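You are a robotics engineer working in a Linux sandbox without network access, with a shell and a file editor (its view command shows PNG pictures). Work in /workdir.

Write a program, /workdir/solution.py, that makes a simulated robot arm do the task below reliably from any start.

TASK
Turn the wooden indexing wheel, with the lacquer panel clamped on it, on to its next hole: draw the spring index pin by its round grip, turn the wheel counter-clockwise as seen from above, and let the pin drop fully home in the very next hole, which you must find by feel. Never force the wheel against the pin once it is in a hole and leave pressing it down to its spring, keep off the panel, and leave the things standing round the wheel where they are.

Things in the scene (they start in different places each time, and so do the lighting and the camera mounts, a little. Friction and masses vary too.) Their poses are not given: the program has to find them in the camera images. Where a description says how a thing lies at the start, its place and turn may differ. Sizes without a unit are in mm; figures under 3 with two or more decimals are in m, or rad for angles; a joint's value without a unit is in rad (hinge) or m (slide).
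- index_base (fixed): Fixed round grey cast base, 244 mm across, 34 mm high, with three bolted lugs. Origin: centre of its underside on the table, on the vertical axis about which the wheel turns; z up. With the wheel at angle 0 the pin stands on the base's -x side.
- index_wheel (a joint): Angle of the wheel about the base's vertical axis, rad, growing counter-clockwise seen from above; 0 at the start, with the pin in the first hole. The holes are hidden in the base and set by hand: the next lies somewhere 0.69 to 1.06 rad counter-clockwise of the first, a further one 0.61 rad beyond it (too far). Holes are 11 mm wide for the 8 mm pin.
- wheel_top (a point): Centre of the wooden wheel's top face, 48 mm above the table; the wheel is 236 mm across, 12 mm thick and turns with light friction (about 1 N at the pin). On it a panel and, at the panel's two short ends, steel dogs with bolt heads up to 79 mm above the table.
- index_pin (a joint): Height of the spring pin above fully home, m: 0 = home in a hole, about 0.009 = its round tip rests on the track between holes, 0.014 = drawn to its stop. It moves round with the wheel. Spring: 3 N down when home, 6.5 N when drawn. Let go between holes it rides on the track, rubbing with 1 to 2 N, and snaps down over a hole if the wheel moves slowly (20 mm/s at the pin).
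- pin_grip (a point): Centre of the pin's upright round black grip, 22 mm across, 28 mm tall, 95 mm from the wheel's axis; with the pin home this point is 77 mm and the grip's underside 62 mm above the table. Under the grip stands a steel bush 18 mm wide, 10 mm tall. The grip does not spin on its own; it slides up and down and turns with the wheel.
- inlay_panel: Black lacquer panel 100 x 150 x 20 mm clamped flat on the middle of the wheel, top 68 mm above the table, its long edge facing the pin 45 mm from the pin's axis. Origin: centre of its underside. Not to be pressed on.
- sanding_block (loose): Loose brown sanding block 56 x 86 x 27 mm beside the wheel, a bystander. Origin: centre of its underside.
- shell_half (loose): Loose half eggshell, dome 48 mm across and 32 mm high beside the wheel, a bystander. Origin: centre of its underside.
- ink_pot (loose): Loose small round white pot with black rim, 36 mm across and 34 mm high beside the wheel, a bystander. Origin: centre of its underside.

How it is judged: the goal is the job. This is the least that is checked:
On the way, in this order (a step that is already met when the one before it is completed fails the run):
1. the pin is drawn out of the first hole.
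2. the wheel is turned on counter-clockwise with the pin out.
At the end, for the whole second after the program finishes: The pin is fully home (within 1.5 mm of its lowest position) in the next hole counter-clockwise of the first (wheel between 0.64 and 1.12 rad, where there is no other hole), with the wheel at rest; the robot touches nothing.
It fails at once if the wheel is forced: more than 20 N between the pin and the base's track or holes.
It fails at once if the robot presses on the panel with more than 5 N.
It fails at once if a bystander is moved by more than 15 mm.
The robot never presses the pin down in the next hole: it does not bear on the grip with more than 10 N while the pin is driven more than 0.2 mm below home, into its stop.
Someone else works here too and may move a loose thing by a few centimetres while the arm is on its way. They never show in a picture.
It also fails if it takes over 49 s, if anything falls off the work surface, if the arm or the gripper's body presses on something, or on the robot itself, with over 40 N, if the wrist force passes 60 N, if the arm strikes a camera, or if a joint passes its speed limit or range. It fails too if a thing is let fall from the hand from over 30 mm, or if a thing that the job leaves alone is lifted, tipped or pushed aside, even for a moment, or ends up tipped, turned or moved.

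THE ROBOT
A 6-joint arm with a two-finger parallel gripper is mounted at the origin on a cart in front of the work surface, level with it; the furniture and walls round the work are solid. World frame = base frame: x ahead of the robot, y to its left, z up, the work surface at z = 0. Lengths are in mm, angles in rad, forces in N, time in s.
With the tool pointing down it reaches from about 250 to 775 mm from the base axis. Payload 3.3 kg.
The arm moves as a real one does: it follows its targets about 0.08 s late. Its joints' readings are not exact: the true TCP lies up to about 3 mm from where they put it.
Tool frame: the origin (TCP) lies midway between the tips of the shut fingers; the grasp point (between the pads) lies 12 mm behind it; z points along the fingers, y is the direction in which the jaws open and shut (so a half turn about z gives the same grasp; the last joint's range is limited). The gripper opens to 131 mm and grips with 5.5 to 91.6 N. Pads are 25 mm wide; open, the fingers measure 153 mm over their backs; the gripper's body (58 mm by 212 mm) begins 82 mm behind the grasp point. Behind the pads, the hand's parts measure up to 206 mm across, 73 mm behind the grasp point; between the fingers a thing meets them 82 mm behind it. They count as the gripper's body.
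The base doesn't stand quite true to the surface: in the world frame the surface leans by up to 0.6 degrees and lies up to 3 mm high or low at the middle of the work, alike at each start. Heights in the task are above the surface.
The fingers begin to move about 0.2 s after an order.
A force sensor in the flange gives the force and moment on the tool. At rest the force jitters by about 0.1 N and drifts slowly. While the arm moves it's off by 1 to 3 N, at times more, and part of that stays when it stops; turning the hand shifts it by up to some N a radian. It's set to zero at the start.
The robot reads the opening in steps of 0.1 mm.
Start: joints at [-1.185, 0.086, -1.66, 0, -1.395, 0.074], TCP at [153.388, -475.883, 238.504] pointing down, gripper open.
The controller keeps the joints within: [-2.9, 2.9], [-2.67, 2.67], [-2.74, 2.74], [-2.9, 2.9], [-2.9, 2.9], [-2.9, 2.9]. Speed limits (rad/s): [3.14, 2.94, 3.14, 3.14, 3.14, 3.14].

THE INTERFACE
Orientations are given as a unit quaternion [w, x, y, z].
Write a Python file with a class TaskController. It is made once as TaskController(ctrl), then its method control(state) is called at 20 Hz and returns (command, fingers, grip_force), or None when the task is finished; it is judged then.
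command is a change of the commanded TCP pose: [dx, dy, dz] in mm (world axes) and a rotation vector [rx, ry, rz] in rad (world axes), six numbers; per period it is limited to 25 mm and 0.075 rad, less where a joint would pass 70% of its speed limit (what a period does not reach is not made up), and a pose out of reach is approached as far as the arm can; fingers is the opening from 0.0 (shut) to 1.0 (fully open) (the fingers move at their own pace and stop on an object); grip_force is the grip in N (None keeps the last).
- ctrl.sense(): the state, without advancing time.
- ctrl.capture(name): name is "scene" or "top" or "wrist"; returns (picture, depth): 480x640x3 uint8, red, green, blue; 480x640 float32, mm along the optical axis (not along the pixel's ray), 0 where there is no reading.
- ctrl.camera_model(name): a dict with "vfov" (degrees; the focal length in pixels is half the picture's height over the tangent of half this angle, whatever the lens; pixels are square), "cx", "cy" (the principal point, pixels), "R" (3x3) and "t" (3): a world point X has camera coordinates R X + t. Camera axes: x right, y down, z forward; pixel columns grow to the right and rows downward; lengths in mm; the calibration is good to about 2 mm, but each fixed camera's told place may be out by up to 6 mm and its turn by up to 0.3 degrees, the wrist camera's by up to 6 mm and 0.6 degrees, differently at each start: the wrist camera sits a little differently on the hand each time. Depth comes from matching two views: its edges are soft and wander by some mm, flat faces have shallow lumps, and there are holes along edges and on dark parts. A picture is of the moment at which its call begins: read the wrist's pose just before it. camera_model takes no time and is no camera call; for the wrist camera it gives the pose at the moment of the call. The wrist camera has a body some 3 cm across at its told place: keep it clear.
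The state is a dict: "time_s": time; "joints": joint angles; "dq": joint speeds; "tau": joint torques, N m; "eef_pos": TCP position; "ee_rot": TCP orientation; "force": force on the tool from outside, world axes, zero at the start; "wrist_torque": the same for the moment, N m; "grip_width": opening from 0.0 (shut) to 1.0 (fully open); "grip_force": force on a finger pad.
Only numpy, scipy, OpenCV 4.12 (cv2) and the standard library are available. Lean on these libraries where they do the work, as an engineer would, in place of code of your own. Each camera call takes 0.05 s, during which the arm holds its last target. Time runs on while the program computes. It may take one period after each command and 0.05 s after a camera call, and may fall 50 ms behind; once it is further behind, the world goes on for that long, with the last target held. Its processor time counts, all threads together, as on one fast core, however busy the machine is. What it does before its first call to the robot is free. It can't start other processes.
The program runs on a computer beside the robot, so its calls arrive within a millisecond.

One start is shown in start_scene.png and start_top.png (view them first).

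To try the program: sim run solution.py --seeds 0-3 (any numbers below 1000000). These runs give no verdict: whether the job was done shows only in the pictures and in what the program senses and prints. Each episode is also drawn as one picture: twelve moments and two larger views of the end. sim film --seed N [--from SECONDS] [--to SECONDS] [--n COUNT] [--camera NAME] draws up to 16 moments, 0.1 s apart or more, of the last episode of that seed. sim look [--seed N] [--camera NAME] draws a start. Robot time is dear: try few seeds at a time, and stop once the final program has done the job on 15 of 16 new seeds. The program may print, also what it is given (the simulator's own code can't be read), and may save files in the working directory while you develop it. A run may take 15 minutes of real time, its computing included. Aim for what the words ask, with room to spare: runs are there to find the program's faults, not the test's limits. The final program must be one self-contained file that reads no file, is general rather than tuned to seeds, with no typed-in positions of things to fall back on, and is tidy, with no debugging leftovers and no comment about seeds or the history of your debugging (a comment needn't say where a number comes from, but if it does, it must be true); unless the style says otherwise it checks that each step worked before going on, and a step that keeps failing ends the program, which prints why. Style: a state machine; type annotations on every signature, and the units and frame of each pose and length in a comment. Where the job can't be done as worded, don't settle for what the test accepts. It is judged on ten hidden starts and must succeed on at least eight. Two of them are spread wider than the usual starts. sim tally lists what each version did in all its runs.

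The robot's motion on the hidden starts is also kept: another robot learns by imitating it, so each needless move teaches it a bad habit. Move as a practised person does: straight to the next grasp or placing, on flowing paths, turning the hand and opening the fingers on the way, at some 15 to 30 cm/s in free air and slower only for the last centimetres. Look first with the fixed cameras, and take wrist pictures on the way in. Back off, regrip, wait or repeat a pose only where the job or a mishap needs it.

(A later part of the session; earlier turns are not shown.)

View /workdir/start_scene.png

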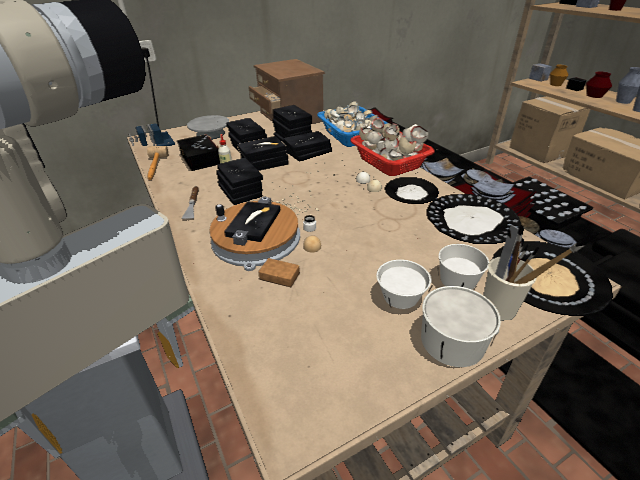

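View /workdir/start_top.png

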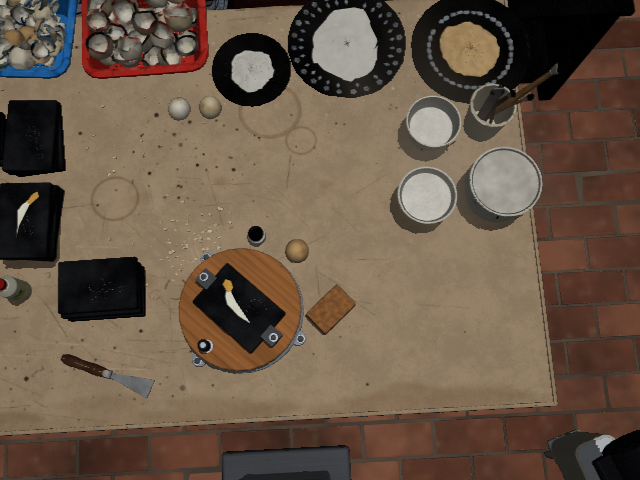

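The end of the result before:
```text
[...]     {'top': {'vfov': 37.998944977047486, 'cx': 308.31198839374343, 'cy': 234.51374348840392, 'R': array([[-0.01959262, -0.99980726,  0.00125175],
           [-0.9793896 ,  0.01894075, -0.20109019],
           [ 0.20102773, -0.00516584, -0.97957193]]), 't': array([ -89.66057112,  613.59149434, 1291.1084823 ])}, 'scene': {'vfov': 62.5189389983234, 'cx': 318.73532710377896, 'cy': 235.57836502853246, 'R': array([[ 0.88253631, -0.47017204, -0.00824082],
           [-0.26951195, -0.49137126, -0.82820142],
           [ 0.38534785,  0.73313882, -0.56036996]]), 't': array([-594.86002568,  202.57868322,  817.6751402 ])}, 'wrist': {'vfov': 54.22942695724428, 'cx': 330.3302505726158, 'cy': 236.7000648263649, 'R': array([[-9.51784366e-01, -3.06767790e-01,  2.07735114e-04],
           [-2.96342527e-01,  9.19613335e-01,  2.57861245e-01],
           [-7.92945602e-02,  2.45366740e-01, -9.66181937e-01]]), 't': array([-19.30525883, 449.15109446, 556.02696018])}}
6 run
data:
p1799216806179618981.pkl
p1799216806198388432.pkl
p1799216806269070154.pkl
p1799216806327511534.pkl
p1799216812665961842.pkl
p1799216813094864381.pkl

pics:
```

```bash
cd /workdir; cat > v.py <<'E'
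import numpy as np,pickle,glob,cv2
def cloud(m,d):
    f=240/np.tan(np.radians(m['vfov'])/2)
    v,u=np.mgrid[:480,:640]
    P=np.dstack([(u-m['cx'])/f*d,(v-m['cy'])/f*d,d])
    return (P-m['t'])@m['R']
if __name__=='__main__':
  rows=[]
  for f in sorted(glob.glob('data/p*.pkl')):
    D=pickle.load(open(f,'rb'))
    m,im,d=D['top'];W=cloud(m,d)
    z=cv2.applyColorMap(np.clip((W[...,2]+10)*2.3,0,255).astype('u1'),cv2.COLORMAP_JET);z[d==0]=0
    rows.append(np.vstack([im[180:440,120:440,::-1],z[180:440,120:440]]))
  for n in ['top','scene','wrist']: m=D[n][0];print(-m['R'].T@m['t'])
  cv2.imwrite('a.png',cv2.resize(np.vstack([np.hstack(rows[:3]),np.hstack(rows[3:])]),None,fx=1.5,fy=1.5))
  cv2.imwrite('b.png',D['wrist'][1][...,::-1])
E
python3 v.py
```

View /workdir/a.png

View /workdir/b.png

```text
[ 365.3311727   -94.80650788 1358.31958338]
[ 268.88197217 -785.06819638  644.15267661]
[ 158.82628143 -555.40843719  421.40366613]
```

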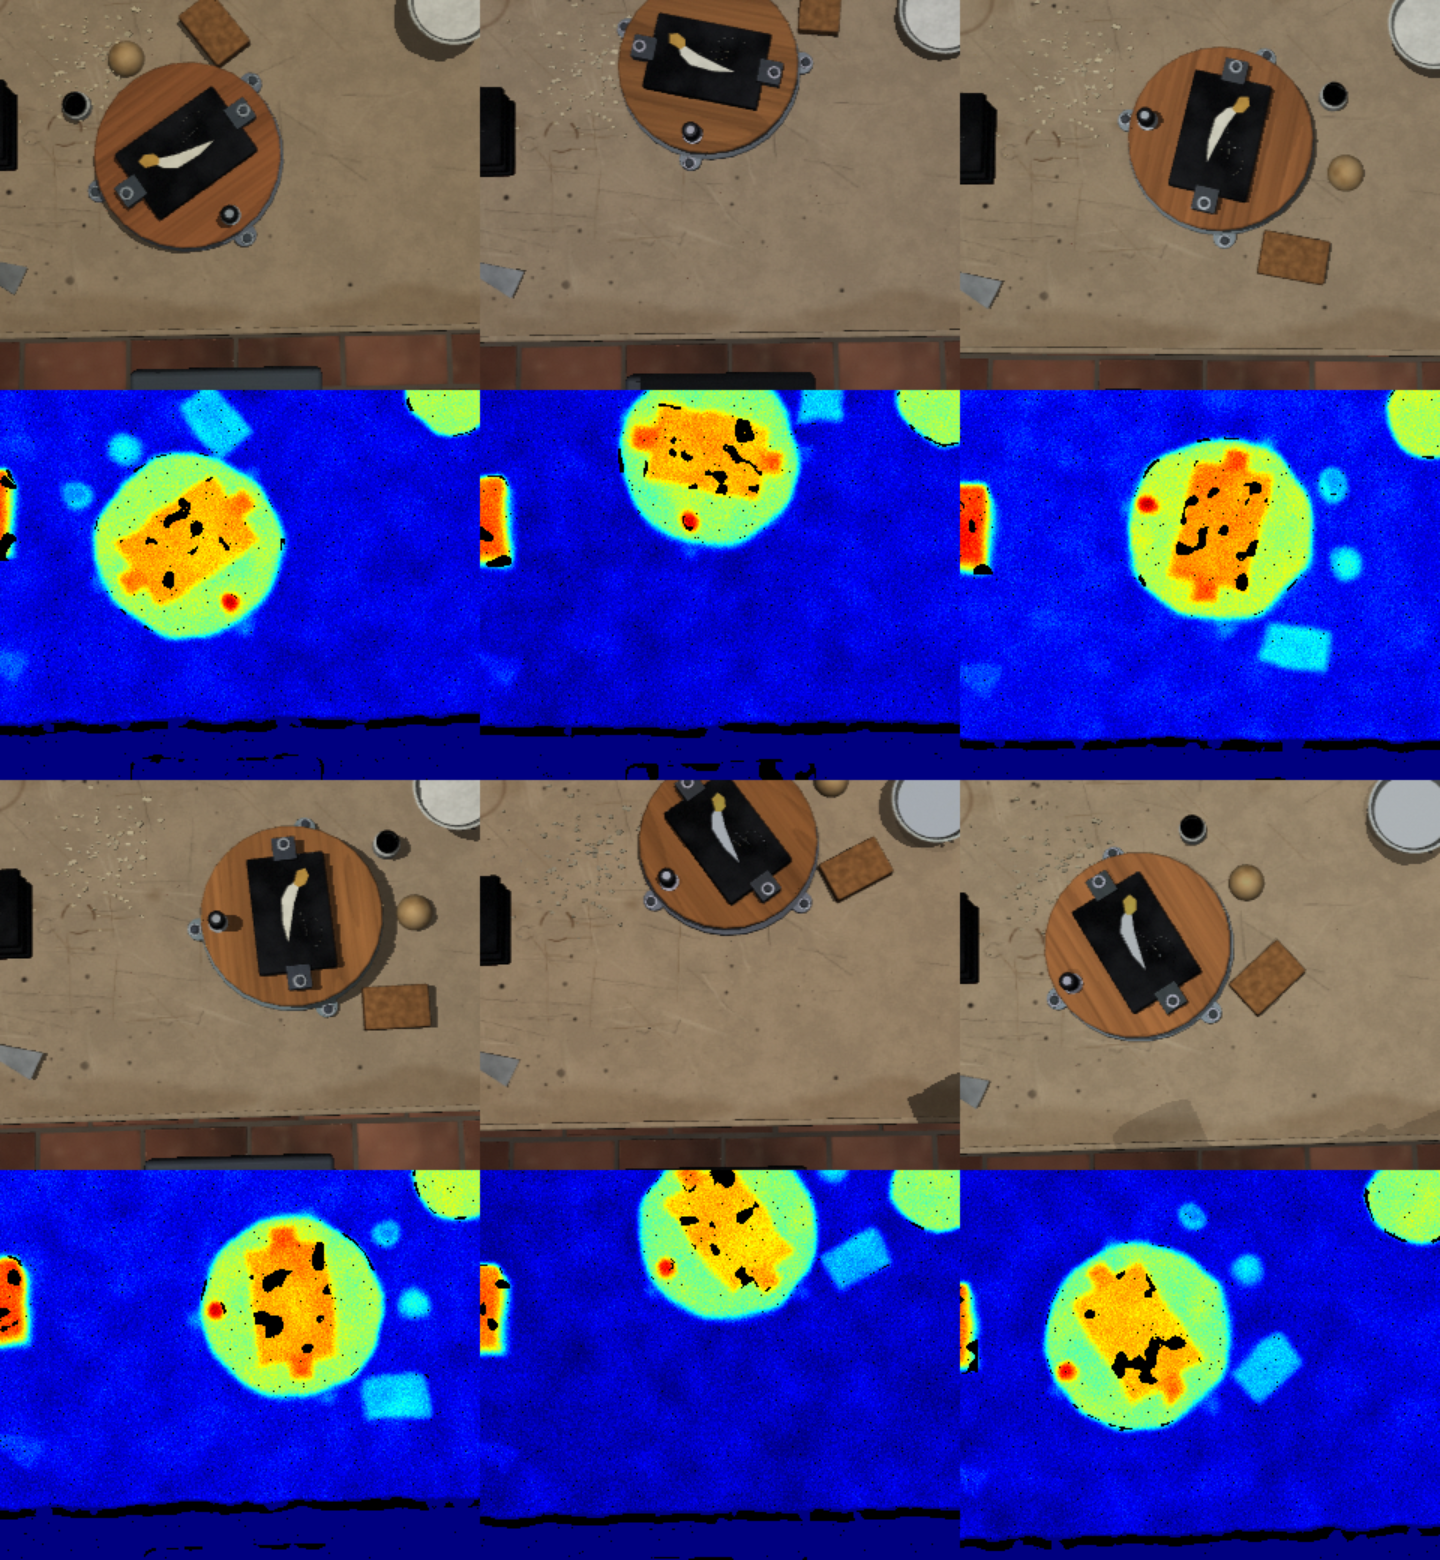

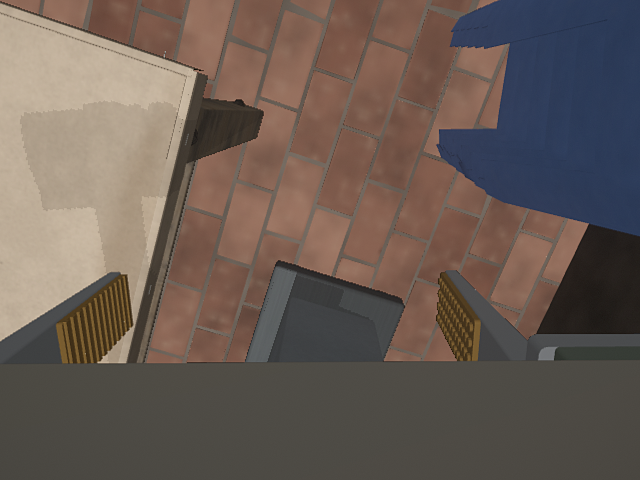

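```bash
cd /workdir; cat > v2.py <<'E'
from v import *
from scipy.spatial.transform import Rotation as Ro
np.set_printoptions(precision=2,suppress=True)
rows=[]
for f in sorted(glob.glob('data/p*.pkl')):
    D=pickle.load(open(f,'rb'));st=D['st']
    m,im,d=D['wrist'];W=cloud(m,d)
    R=Ro.from_quat(st['ee_rot'],scalar_first=True).as_matrix()
    T=(W-st['eef_pos'])@R
    z=cv2.applyColorMap(np.clip((d-100)*2,0,255).astype('u1'),cv2.COLORMAP_JET);z[d==0]=0
    rows.append(np.hstack([im[250:380,:,::-1],z[250:380]]))
    hsv=cv2.cvtColor(im,cv2.COLOR_RGB2HSV)
    near=(d>0)&(d<260)
    for s in (-1,1):
        k=near&(T[...,1]*s>55)&(T[...,1]*s<85)&(T[...,2]>-25)&(abs(T[...,0])<25)
        P=T[k];print(s,len(P),np.percentile(P,[2,50,98],axis=0).T.ravel())
print((-m['R'].T@m['t']-st['eef_pos'])@R, m['R']@R)
cv2.imwrite('a.png',np.vstack(rows))
cv2.imwrite('b.png',cv2.resize(np.hstack([im[250:380,:160,::-1],im[250:380,400:560,::-1]]),None,fx=4,fy=4,interpolation=0))
E
python3 v2.py
```

View /workdir/a.png

View /workdir/b.png

```text
-1 2066 [-18.06  -0.19   9.34 -80.68 -70.7  -69.65 -24.72 -15.29   7.73]
1 1125 [-16.64   4.76   9.95  60.1   61.47  78.72 -24.52 -15.74  22.32]
-1 1810 [-17.02   3.57  12.69 -79.34 -66.49 -65.35 -24.57 -15.9    8.69]
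1 1085 [-13.98   6.29  12.66  64.41  65.51  78.65 -24.66 -16.14  10.66]
-1 1793 [-18.1    0.15   8.59 -78.03 -64.88 -63.82 -24.51 -15.45   6.26]
1 1121 [-19.53   2.27   9.33  66.15  67.18  78.54 -24.73 -15.58  15.05]
-1 2175 [-18.31  -0.35   8.21 -77.8  -65.88 -64.87 -24.57 -13.84   6.92]
1 1283 [-18.16   1.21   7.56  66.02  66.99  78.93 -24.63 -14.6   10.74]
-1 2152 [-10.67   8.11  17.08 -78.46 -64.7  -63.84 -24.62 -13.55  12.72]
1 1300 [-14.24   9.34  16.86  65.75  66.84  77.22 -24.58 -14.43  20.37]
-1 2451 [-13.75   3.79  12.97 -79.38 -66.56 -65.62 -24.58 -12.53  17.07]
1 1388 [-15.27   6.77  13.43  64.38  65.53  79.69 -24.57 -13.01  21.47]
[  77.42   19.24 -183.4 ] [[ 0.    1.   -0.  ]
 [-0.97 -0.   -0.26]
 [-0.26  0.    0.97]]
```

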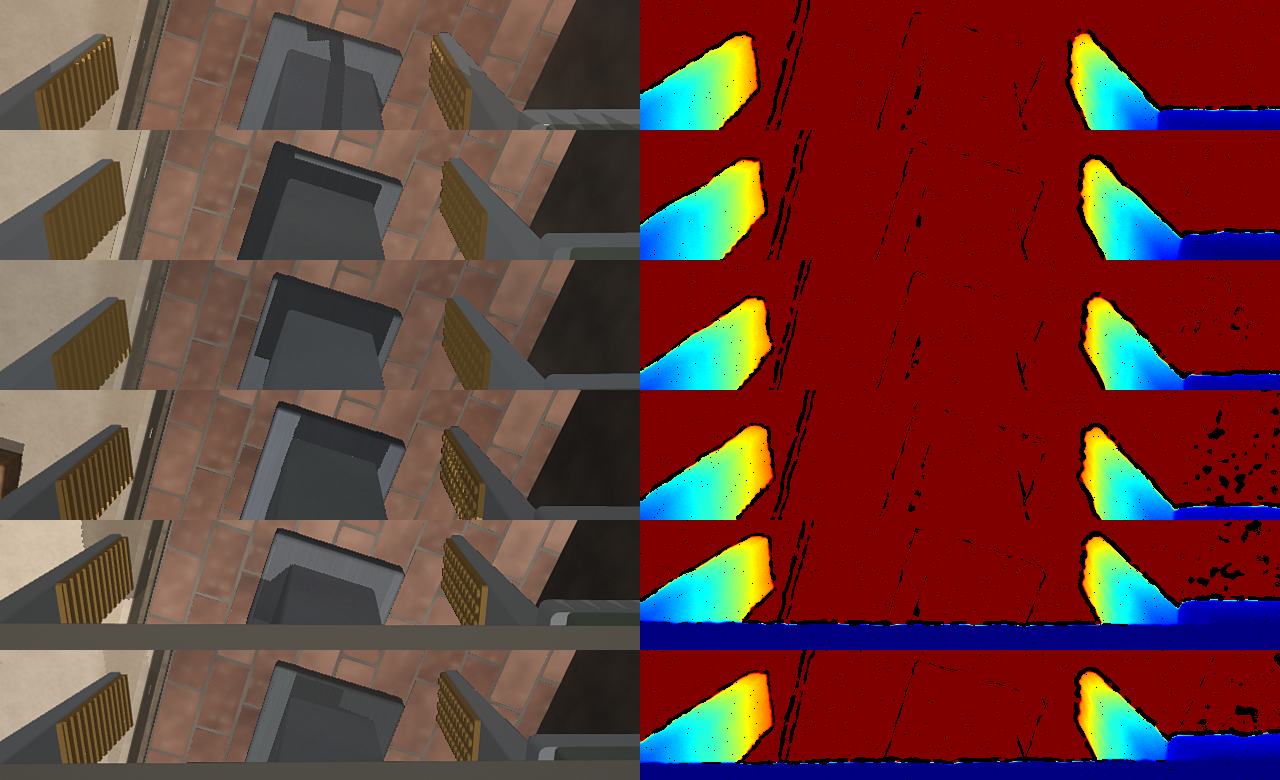

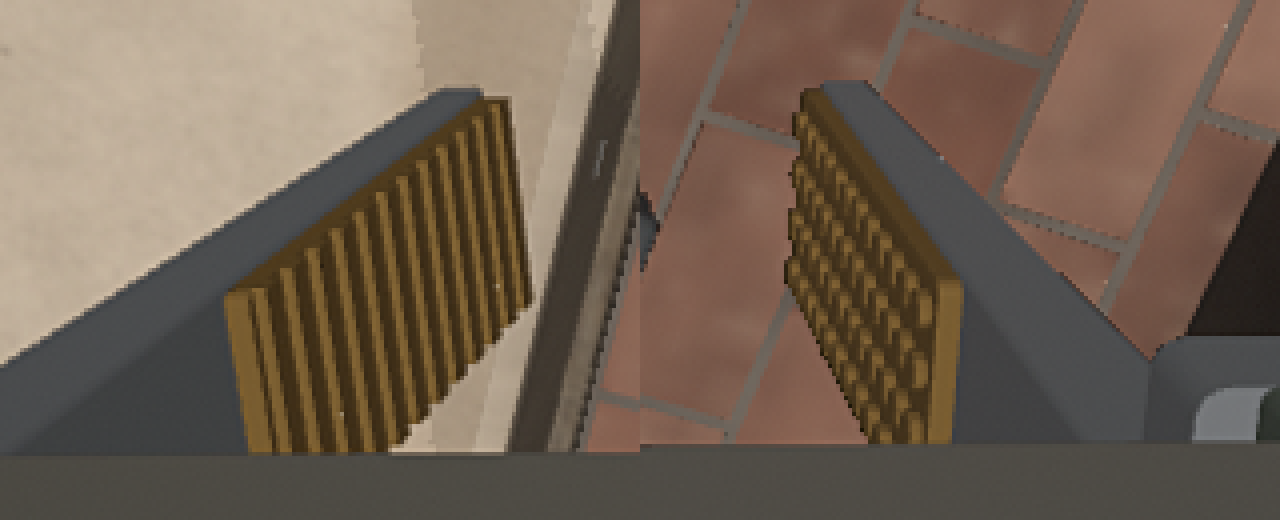

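```bash
cd /workdir; cat > base.py <<'E'
from __future__ import annotations
import numpy as np, cv2
from scipy.spatial.transform import Rotation
from scipy.optimize import least_squares
WHEEL_RADIUS=118.;WHEEL_TOP=48.;PIN_RADIUS=95.
def point_cloud(m,depth):
    f=depth.shape[0]/2/np.tan(np.radians(m['vfov'])/2)
    v,u=np.nonzero(depth>0);d=depth[v,u]
    P=np.column_stack([(u-m['cx'])/f*d,(v-m['cy'])/f*d,d])
    return (P-m['t'])@m['R']
CELL=3.;LO=np.array([100.,-600.]);N=(300,400)
def wheel_relief(x,y):
    z=np.where(np.hypot(x,y)<WHEEL_RADIUS,WHEEL_TOP,0.)
    z[(abs(x)<50)&(abs(y)<75)]=68
    z[(abs(x)<14)&(abs(abs(y)-85)<14)]=75
    z[np.hypot(x-PIN_RADIUS,y)<11]=91
    return z
def survey(P):
    ij=np.floor((P[:,:2]-LO)/CELL).astype(int)
    ok=np.all((ij>=0)&(ij<N),axis=1)
    k=np.ravel_multi_index(ij[ok].T,N)
    cnt=np.bincount(k,minlength=N[0]*N[1]).reshape(N)
    H=(np.bincount(k,np.clip(P[ok,2],0,100),N[0]*N[1]).reshape(N)/np.maximum(cnt,1)).astype('f4')
    seen=cnt>0
    a=np.arange(-46,47)*CELL;x,y=np.meshgrid(a,a,indexing='ij');r=np.hypot(x,y)
    lvl=(seen&(abs(H-WHEEL_TOP)<12)).astype('f4');hi=(seen&(H>58)&(H<85)).astype('f4');low=(seen&(H<36)).astype('f4')
    def share(im,mask): return cv2.filter2D(im,-1,(mask/mask.sum()).astype('f4'),borderType=cv2.BORDER_CONSTANT)
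    sc=share(lvl,(r>100)&(r<118))*share(low,(r>118)&(r<136))*np.minimum(share(hi,r<45)*4,1)
    c=np.unravel_index(sc.argmax(),N);centre=LO+(np.array(c)+.5)*CELL
    rel=P[:,:2]-centre;near=np.hypot(*rel.T)<112
    rel=rel[near];z=P[near,2];z=z-np.median(z[np.hypot(*rel.T)>100])+48
    angs=np.radians(np.arange(0,360,2.))
    cost=[np.mean((wheel_relief(rel@[np.cos(t),np.sin(t)],rel@[-np.sin(t),np.cos(t)])-z)**2) for t in angs]
    i=np.argmin(cost)
    return centre,angs[i],sc.max(),cost[i],cost[(i+90)%180]
if __name__=='__main__':
    import glob,pickle,time
    for f in sorted(glob.glob('data/p*.pkl')):
        m,im,d=pickle.load(open(f,'rb'))['top'];t=time.process_time();o=survey(point_cloud(m,d));print(o,np.degrees(o[1]),time.process_time()-t)
E
python3 base.py
(sed '/^if __name__/,$d' base.py; cat <<'E'
import pickle,time
def down(yaw): return Rotation.from_euler('z',yaw)*Rotation.from_euler('x',np.pi)
class TaskController:
    def __init__(s,c): s.c=c;s.g=s.run();s.out=[];s.log=[]
    def control(s,st):
        s.st=st;s.log.append(st)
        return next(s.g,None)
    def run(s):
        c,a,*_=survey(point_cloud(s.c.camera_model('top'),s.c.capture('top')[1]))
        p0=s.st['eef_pos'].copy();R=Rotation.from_quat(s.st['ee_rot'],scalar_first=True);x=R.apply([1,0,0]);y0=np.arctan2(x[1],x[0])
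        y1=a-np.pi;g=np.r_[c+95*np.array([np.cos(a),np.sin(a)]),112]
        B=np.array([p0,(p0+g)/2+[0,0,60],g+[0,0,125],g+[0,0,90],g])
        from scipy.interpolate import BPoly
        b=BPoly(B[:,None,:],[0,1]);p=p0;n=70
        for i in range(1,n+11):
            u=min(i/n,1);u=u*u*(3-2*u);w=min(i/n/.8,1);w=w*w*(3-2*w)
            q=b(u);R1=down(y0+(y1-y0)*w)
            if i in(52,60,n+10):
                st=s.c.sense();s.out.append((st,s.c.camera_model('wrist'))+tuple(s.c.capture('wrist')))
            yield np.r_[q-p,(R1*R.inv()).as_rotvec()],60/131,10
            p=q;R=R1
        print(c,a,g,s.st['eef_pos'],s.st['time_s'],s.st['force'])
        pickle.dump((c,a,s.out,s.log),open(f'data/w{time.time_ns()}.pkl','wb'))
E
) > probe2.py; sim run probe2.py --seeds 0-3
cat > v3.py <<'E'
from v import *
rows=[]
for f in sorted(glob.glob('data/w*.pkl')):
    c,a,out,log=pickle.load(open(f,'rb'))
    st,m,im,d=out[1];W=cloud(m,d)
    z=cv2.applyColorMap(np.clip((W[...,2]+10)*2,0,255).astype('u1'),cv2.COLORMAP_JET);z[d==0]=0
    rows.append(np.hstack([out[0][2][...,::-1],im[...,::-1],z])[:400]);print([o[0]['eef_pos'] for o in out])
cv2.imwrite('a.png',np.vstack(rows))
E
python3 v3.py
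```

View /workdir/a.png

```text
(array([500.5,  19.5]), np.float64(3.7699111843077517), np.float32(0.769996), np.float64(24.781183009842692), np.float64(50.684648549423244)) 216.0 0.648210969
(array([632.5, -28.5]), np.float64(2.897246558310587), np.float32(0.72999996), np.float64(31.380573665162224), np.float64(59.79598083033136)) 166.0 0.49137331399999984
(array([554.5, -55.5]), np.float64(1.3264502315156905), np.float32(0.7893548), np.float64(25.52674314071191), np.float64(53.85507735862861)) 76.0 0.5424747820000002
(array([ 539.5, -106.5]), np.float64(1.6755160819145565), np.float32(0.8094035), np.float64(24.719490478425037), np.float64(50.328935189707146)) 96.00000000000001 0.7024746309999998
(array([650.5, -55.5]), np.float64(2.199114857512855), np.float32(0.72266674), np.float64(27.34147113053288), np.float64(54.09724466260552)) 126.0 0.5906019639999998
(array([527.5,  28.5]), np.float64(2.0943951023931953), np.float32(0.7736216), np.float64(25.59487836318695), np.float64(48.79789293707146)) 119.99999999999999 0.6114345180000003
seed 0: ran (5.64 s, 0.14 s of it while the program computed)
  peaks (forces smoothed over 0.04 s; joint_speed as a share of its limit): {'wrist_N': 1.22, 'joint_speed': 0.41}
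  printed:
    [554.5 -55.5] 1.3264502315156905 [577.48258008  36.678094   112.        ] [577.52007468  36.42241425 112.33044376] 4.3417 [ 2.16692399 -1.1766633   0.1702481 ]
seed 1: ran (5.57 s, 0.07 s of it while the program computed)
  peaks (forces smoothed over 0.04 s; joint_speed as a share of its limit): {'wrist_N': 1.02, 'joint_speed': 0.27}
  printed:
    [500.5  19.5] 3.7699111843077517 [423.64338553 -36.33959897 112.        ] [423.6286003  -36.5288335  112.32616598] 4.2667 [-0.22261078  5.51874886 -0.10445699]
seed 2: ran (5.63 s, 0.12 s of it while the program computed)
  peaks (forces smoothed over 0.04 s; joint_speed as a share of its limit): {'wrist_N': 1.12, 'joint_speed': 0.32}
  printed:
    [ 539.5 -106.5] 1.6755160819145565 [529.56979599 -12.02041994 112.        ] [529.55357744 -12.24955849 112.31560881] 4.325 [-0.23413908 -0.3217614   0.43500214]
seed 3: ran (5.63 s, 0.13 s of it while the program computed)
  peaks (forces smoothed over 0.04 s; joint_speed as a share of its limit): {'wrist_N': 1.14, 'joint_speed': 0.29}
  printed:
    [632.5 -28.5] 2.897246558310587 [540.321906    -5.51741992 112.        ] [540.3360283   -5.75225759 112.34008289] 4.3333 [-1.37824343  0.30484028 -0.21689767]
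seed 0 drawn, picture: /workdir/pics/film_10_0.png
seed 1 drawn, picture: /workdir/pics/film_10_1.png
seed 2 drawn, picture: /workdir/pics/film_10_2.png
seed 3 drawn, picture: /workdir/pics/film_10_3.png
4 run
[array([569.82494498,  28.64766979, 173.82094343]), array([577.91911508,  36.04268315, 140.74796428]), array([577.50998418,  36.42741632, 112.3281223 ])]
[array([534.4029974 , -12.93803447, 173.10668881]), array([540.18165919,  -6.16517424, 140.04717934]), array([540.32127344,  -5.7522961 , 112.33014606])]
[array([419.93896889, -42.76620434, 176.57267249]), array([423.16246833, -37.17403259, 139.98526332]), array([423.63928903, -36.60389142, 112.33239419])]
[array([523.67552447, -19.08185327, 173.33460328]), array([529.38891248, -12.82043071, 140.03225721]), array([529.57597445, -12.24250804, 112.32605067])]
```

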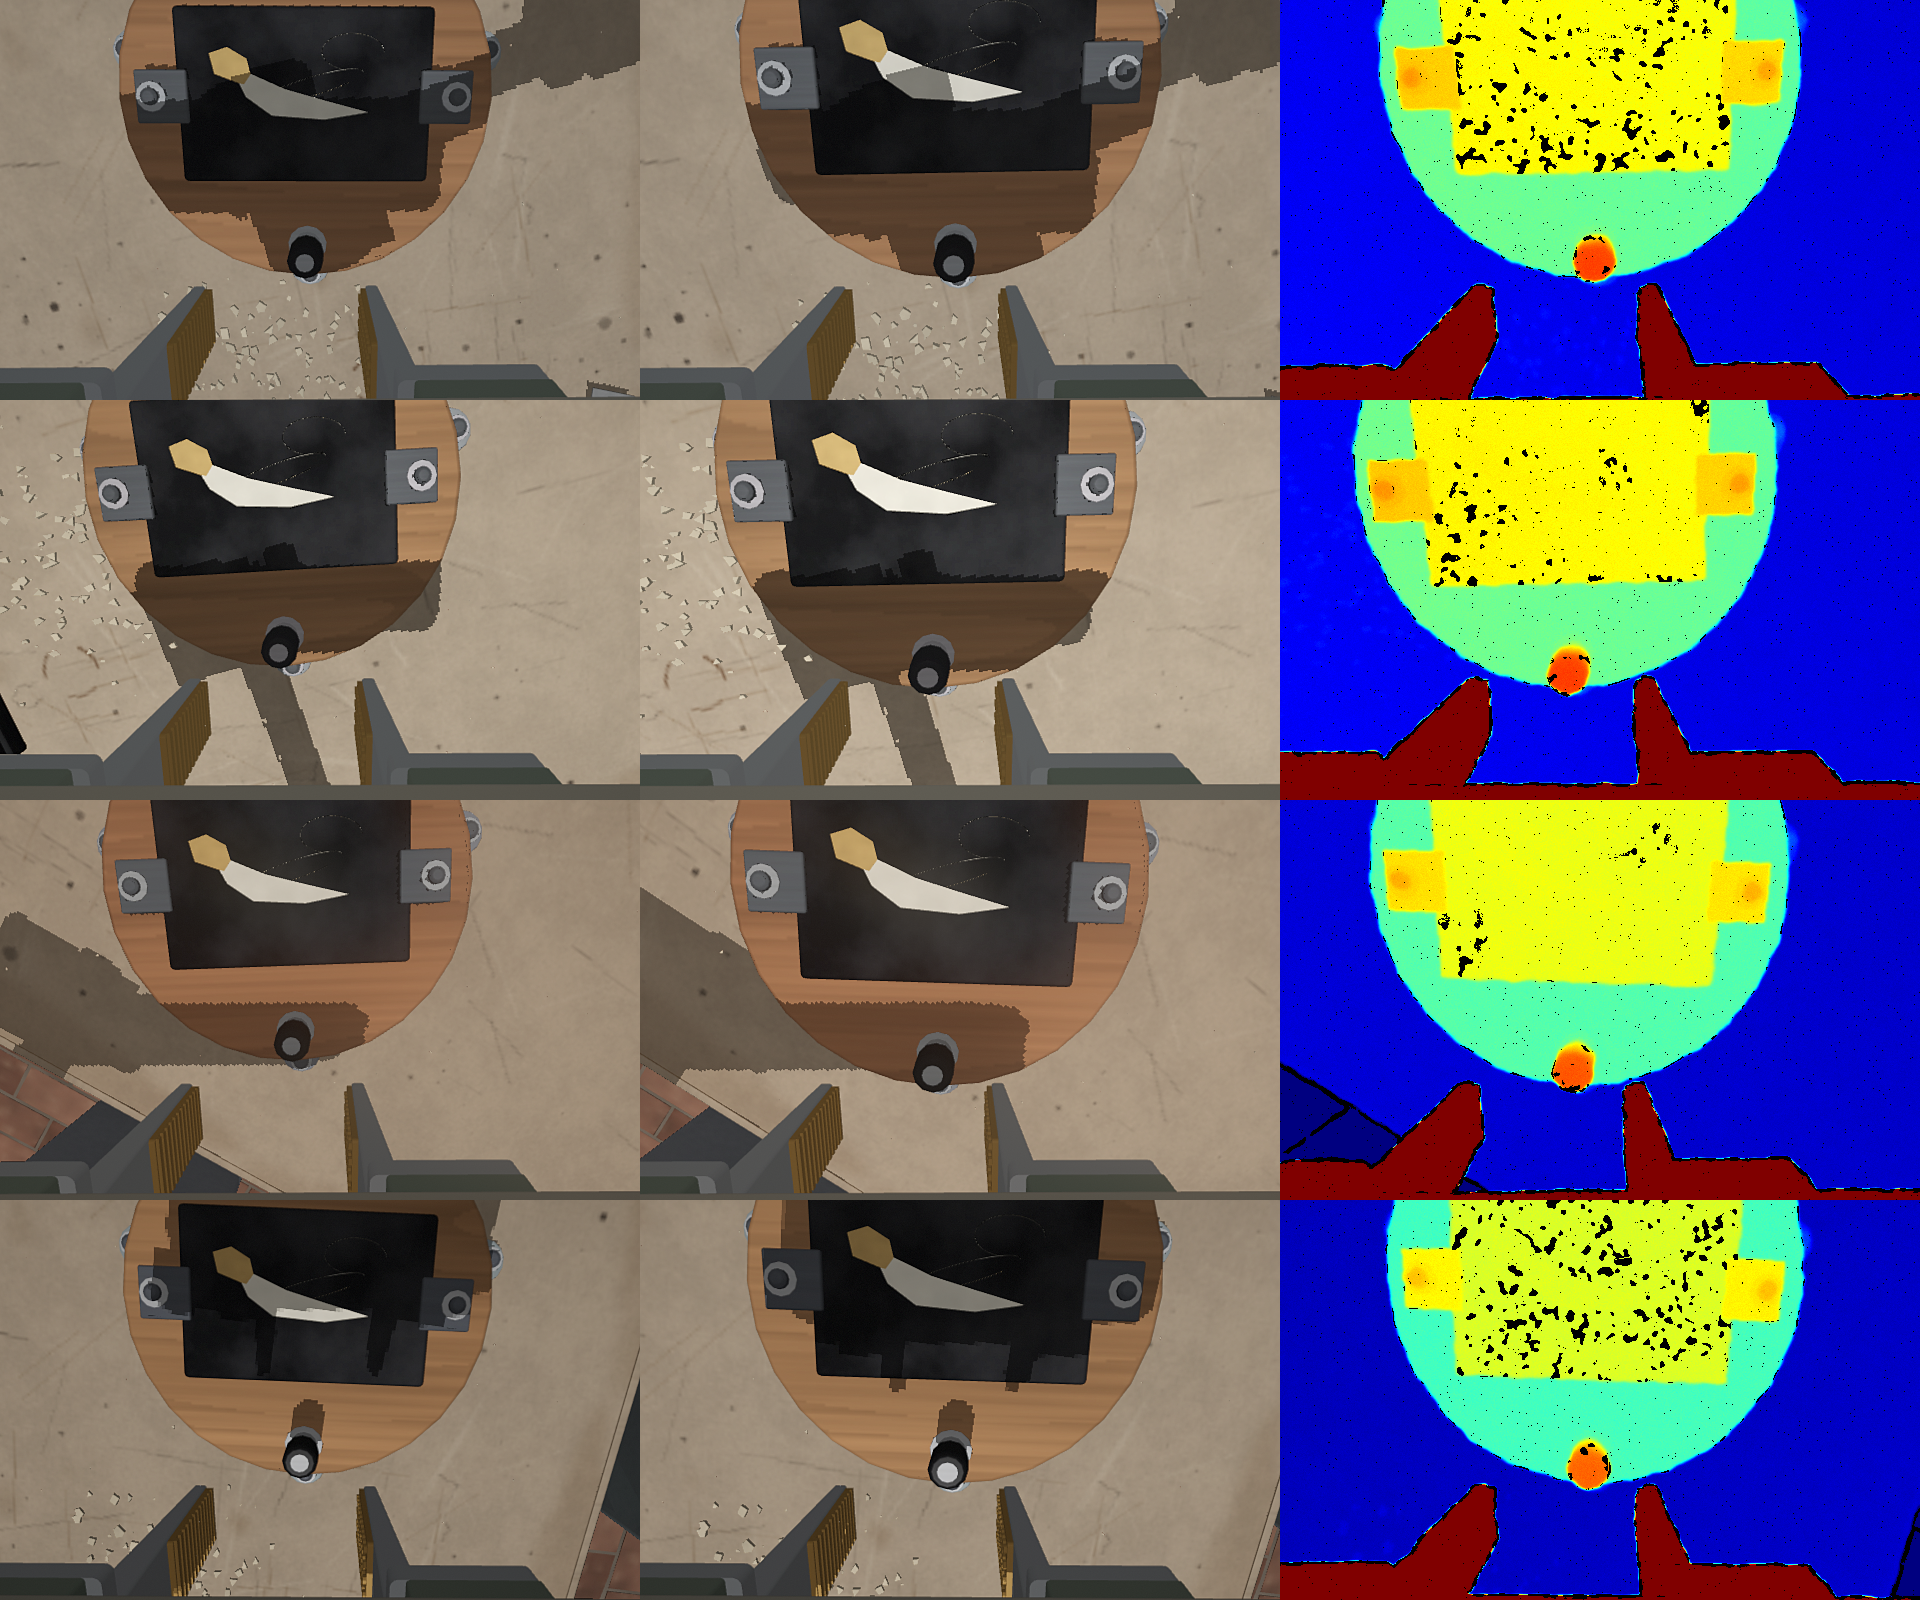

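```bash
cd /workdir; cat > wr.py <<'E'
from v import *
from scipy.spatial.transform import Rotation as Ro
from scipy.optimize import least_squares
import time
np.set_printoptions(precision=2,suppress=True,linewidth=200)
def fit(st,m,d,c0):
    W=cloud(m,d);R=Ro.from_quat(st['ee_rot'],scalar_first=True).as_matrix();ok=d>0
    T=(W[ok&(d<230)]-st['eef_pos'])@R;half=st['grip_width']*131/2
    ys=[];xs=[]
    for s in(-1,1):
        F=T[(T[:,2]>-32)&(T[:,2]<-10)&(abs(T[:,1]*s-half-3)<14)&(abs(T[:,0])<30)]
        x=np.percentile(F[:,0],90);xs.append(x)
        I=F[(F[:,0]<x-4)&(F[:,0]>x-20)];ys.append(np.percentile(I[:,1]*s,30)-half)
    r=np.hypot(*(W[...,:2]-c0).transpose(2,0,1));z=W[...,2]
    lev=np.median(z[ok&(r<110)&(z>35)&(z<60)])
    eye=-m['R'].T@m['t']
    out=(ok&(z<lev-10)).astype('u1');top=ok&(abs(z-lev)<10)&(r<140)
    e=top&(cv2.dilate(out,np.ones((3,3)))>0)
    E=W[e];E=eye+(E-eye)*((lev-eye[2])/(E[:,2]-eye[2]))[:,None]
    f=least_squares(lambda p:np.hypot(*(E[:,:2]-p[:2]).T)-p[2],[*c0,118],loss='soft_l1',f_scale=.7)
    c=f.x[:2];r=np.hypot(*(W[...,:2]-c).transpose(2,0,1))
    P=W[ok&(z>lev+37)&(z<lev+50)&(abs(r-95)<18)]
    pm=np.median(P,0);P=P[np.hypot(*(P[:,:2]-pm[:2]).T)<16]
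    pc,pr=cv2.minEnclosingCircle(P[:,:2].astype('f4'));pc=np.array(pc)
    off=R@[np.mean(xs)-12.5,(ys[1]-ys[0])/2,0]
    print('fing',np.array(xs),np.array(ys),'lev %.1f'%lev,'rim',f.x,len(E),'%.2f'%f.fun.std(),'pin',pc,P.mean(0),'%.1f'%pr,len(P),'R %.1f'%np.linalg.norm(pc-c),'az %.2f'%np.degrees(np.arctan2(*(pc-c)[::-1])),'corr',pc-off[:2])
for f in sorted(glob.glob('data/w*.pkl')):
    c,a,out,log=pickle.load(open(f,'rb'));print(c,np.degrees(a))
    for st,m,im,d in out: fit(st,m,d,c)
import matplotlib; matplotlib.use('Agg'); import matplotlib.pyplot as plt
fig,ax=plt.subplots(4,4,figsize=(18,14))
for i,f in enumerate(sorted(glob.glob('data/w*.pkl'))):
    c,a,out,log=pickle.load(open(f,'rb'));st,m,im,d=out[1]
    W=cloud(m,d);R=Ro.from_quat(st['ee_rot'],scalar_first=True).as_matrix();T=(W[(d>0)&(d<230)]-st['eef_pos'])@R
    T=T[(abs(T[:,1])<60)&(T[:,2]>-60)]
    ax[i,0].plot(T[:,1],T[:,2],',');ax[i,1].plot(T[:,0],T[:,2],',');T=T[(T[:,2]>-32)&(T[:,2]<-10)];ax[i,2].plot(T[:,1],T[:,0],',')
    ax[i,3].plot([s['time_s'] for s in log],[s['force'] for s in log])
    for x in ax[i]:x.grid()
plt.tight_layout();plt.savefig('a.png')
E
python3 wr.py
```

View /workdir/a.png

```text
[554.5 -55.5] 76.0
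fing [8.8  9.22] [-1.33  0.74] lev 51.3 rim [547.28 -54.37 115.15] 889 0.58 pin [567.57  37.54] [567.3   36.52  92.86] 10.4 708 R 94.1 az 77.56 corr [567.8  33.9]
fing [8.86 9.  ] [-1.36  0.71] lev 51.2 rim [547.3  -54.15 115.03] 924 1.81 pin [567.46  37.04] [567.02  35.87  92.66] 10.7 1074 R 93.4 az 77.54 corr [567.6   33.33]
fing [8.8  9.24] [-1.36  1.04] lev 51.2 rim [546.87 -54.61 115.12] 992 1.84 pin [567.55  37.21] [567.05  36.15  92.53] 10.8 1328 R 94.1 az 77.31 corr [567.87  33.55]
[632.5 -28.5] 166.0
fing [12.01 12.34] [ 0.5  -0.58] lev 51.5 rim [628.15 -22.31 115.36] 887 0.95 pin [536.08  -2.19] [537.26  -2.78  92.97] 10.6 832 R 94.2 az 167.67 corr [536.24  -2.79]
fing [12.15 12.3 ] [ 0.3 -0.6] lev 51.5 rim [628.36 -22.53 115.53] 970 1.91 pin [536.43  -2.03] [537.54  -2.83  93.03] 11.0 1076 R 94.2 az 167.43 corr [536.58  -2.54]
fing [12.24 12.3 ] [ 0.24 -0.54] lev 51.5 rim [628.34 -22.88 115.39] 950 2.13 pin [536.29  -1.74] [537.21  -2.89  93.13] 11.0 1200 R 94.5 az 167.06 corr [536.42  -2.17]
[500.5  19.5] 216.0
fing [9.28 9.46] [ 4.57 -4.49] lev 48.5 rim [497.36  14.8  115.76] 814 0.56 pin [419.34 -38.89] [420.42 -38.81  89.78] 10.3 761 R 94.7 az -145.47 corr [424.4  -41.06]
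fing [9.45 9.51] [ 4.61 -4.64] lev 48.6 rim [497.3   14.02 115.71] 914 1.26 pin [419.37 -38.95] [420.8  -38.54  90.08] 10.7 1047 R 94.2 az -145.79 corr [424.53 -40.92]
fing [9.17 9.44] [ 4.47 -4.57] lev 48.7 rim [497.26  13.69 115.55] 966 1.59 pin [418.89 -39.32] [419.87 -38.91  90.25] 10.7 1256 R 94.6 az -145.92 corr [424.13 -41.1 ]
[ 539.5 -106.5] 96.00000000000001
fing [7.5  7.36] [-0.07  0.15] lev 46.3 rim [ 528.15 -104.25  115.85] 856 1.24 pin [522.38 -10.21] [522.1  -11.4   87.93] 11.0 844 R 94.2 az 93.51 corr [523.06 -15.23]
fing [7.54 7.4 ] [-0.12  0.25] lev 46.5 rim [ 528.31 -104.51  115.94] 935 1.92 pin [521.96  -9.87] [521.84 -11.04  88.36] 11.0 1084 R 94.8 az 93.84 corr [522.67 -14.86]
fing [7.37 7.43] [-0.06  0.17] lev 46.6 rim [ 528.45 -104.28  115.85] 936 2.30 pin [522.26  -9.78] [521.97 -11.28  88.37] 11.2 1390 R 94.7 az 93.75 corr [522.91 -14.84]
Traceback (most recent call last):
  File "/workdir/wr.py", line 30, in <module>
    import matplotlib; matplotlib.use('Agg'); import matplotlib.pyplot as plt
    ^^^^^^^^^^^^^^^^^
ModuleNotFoundError: No module named 'matplotlib'
```

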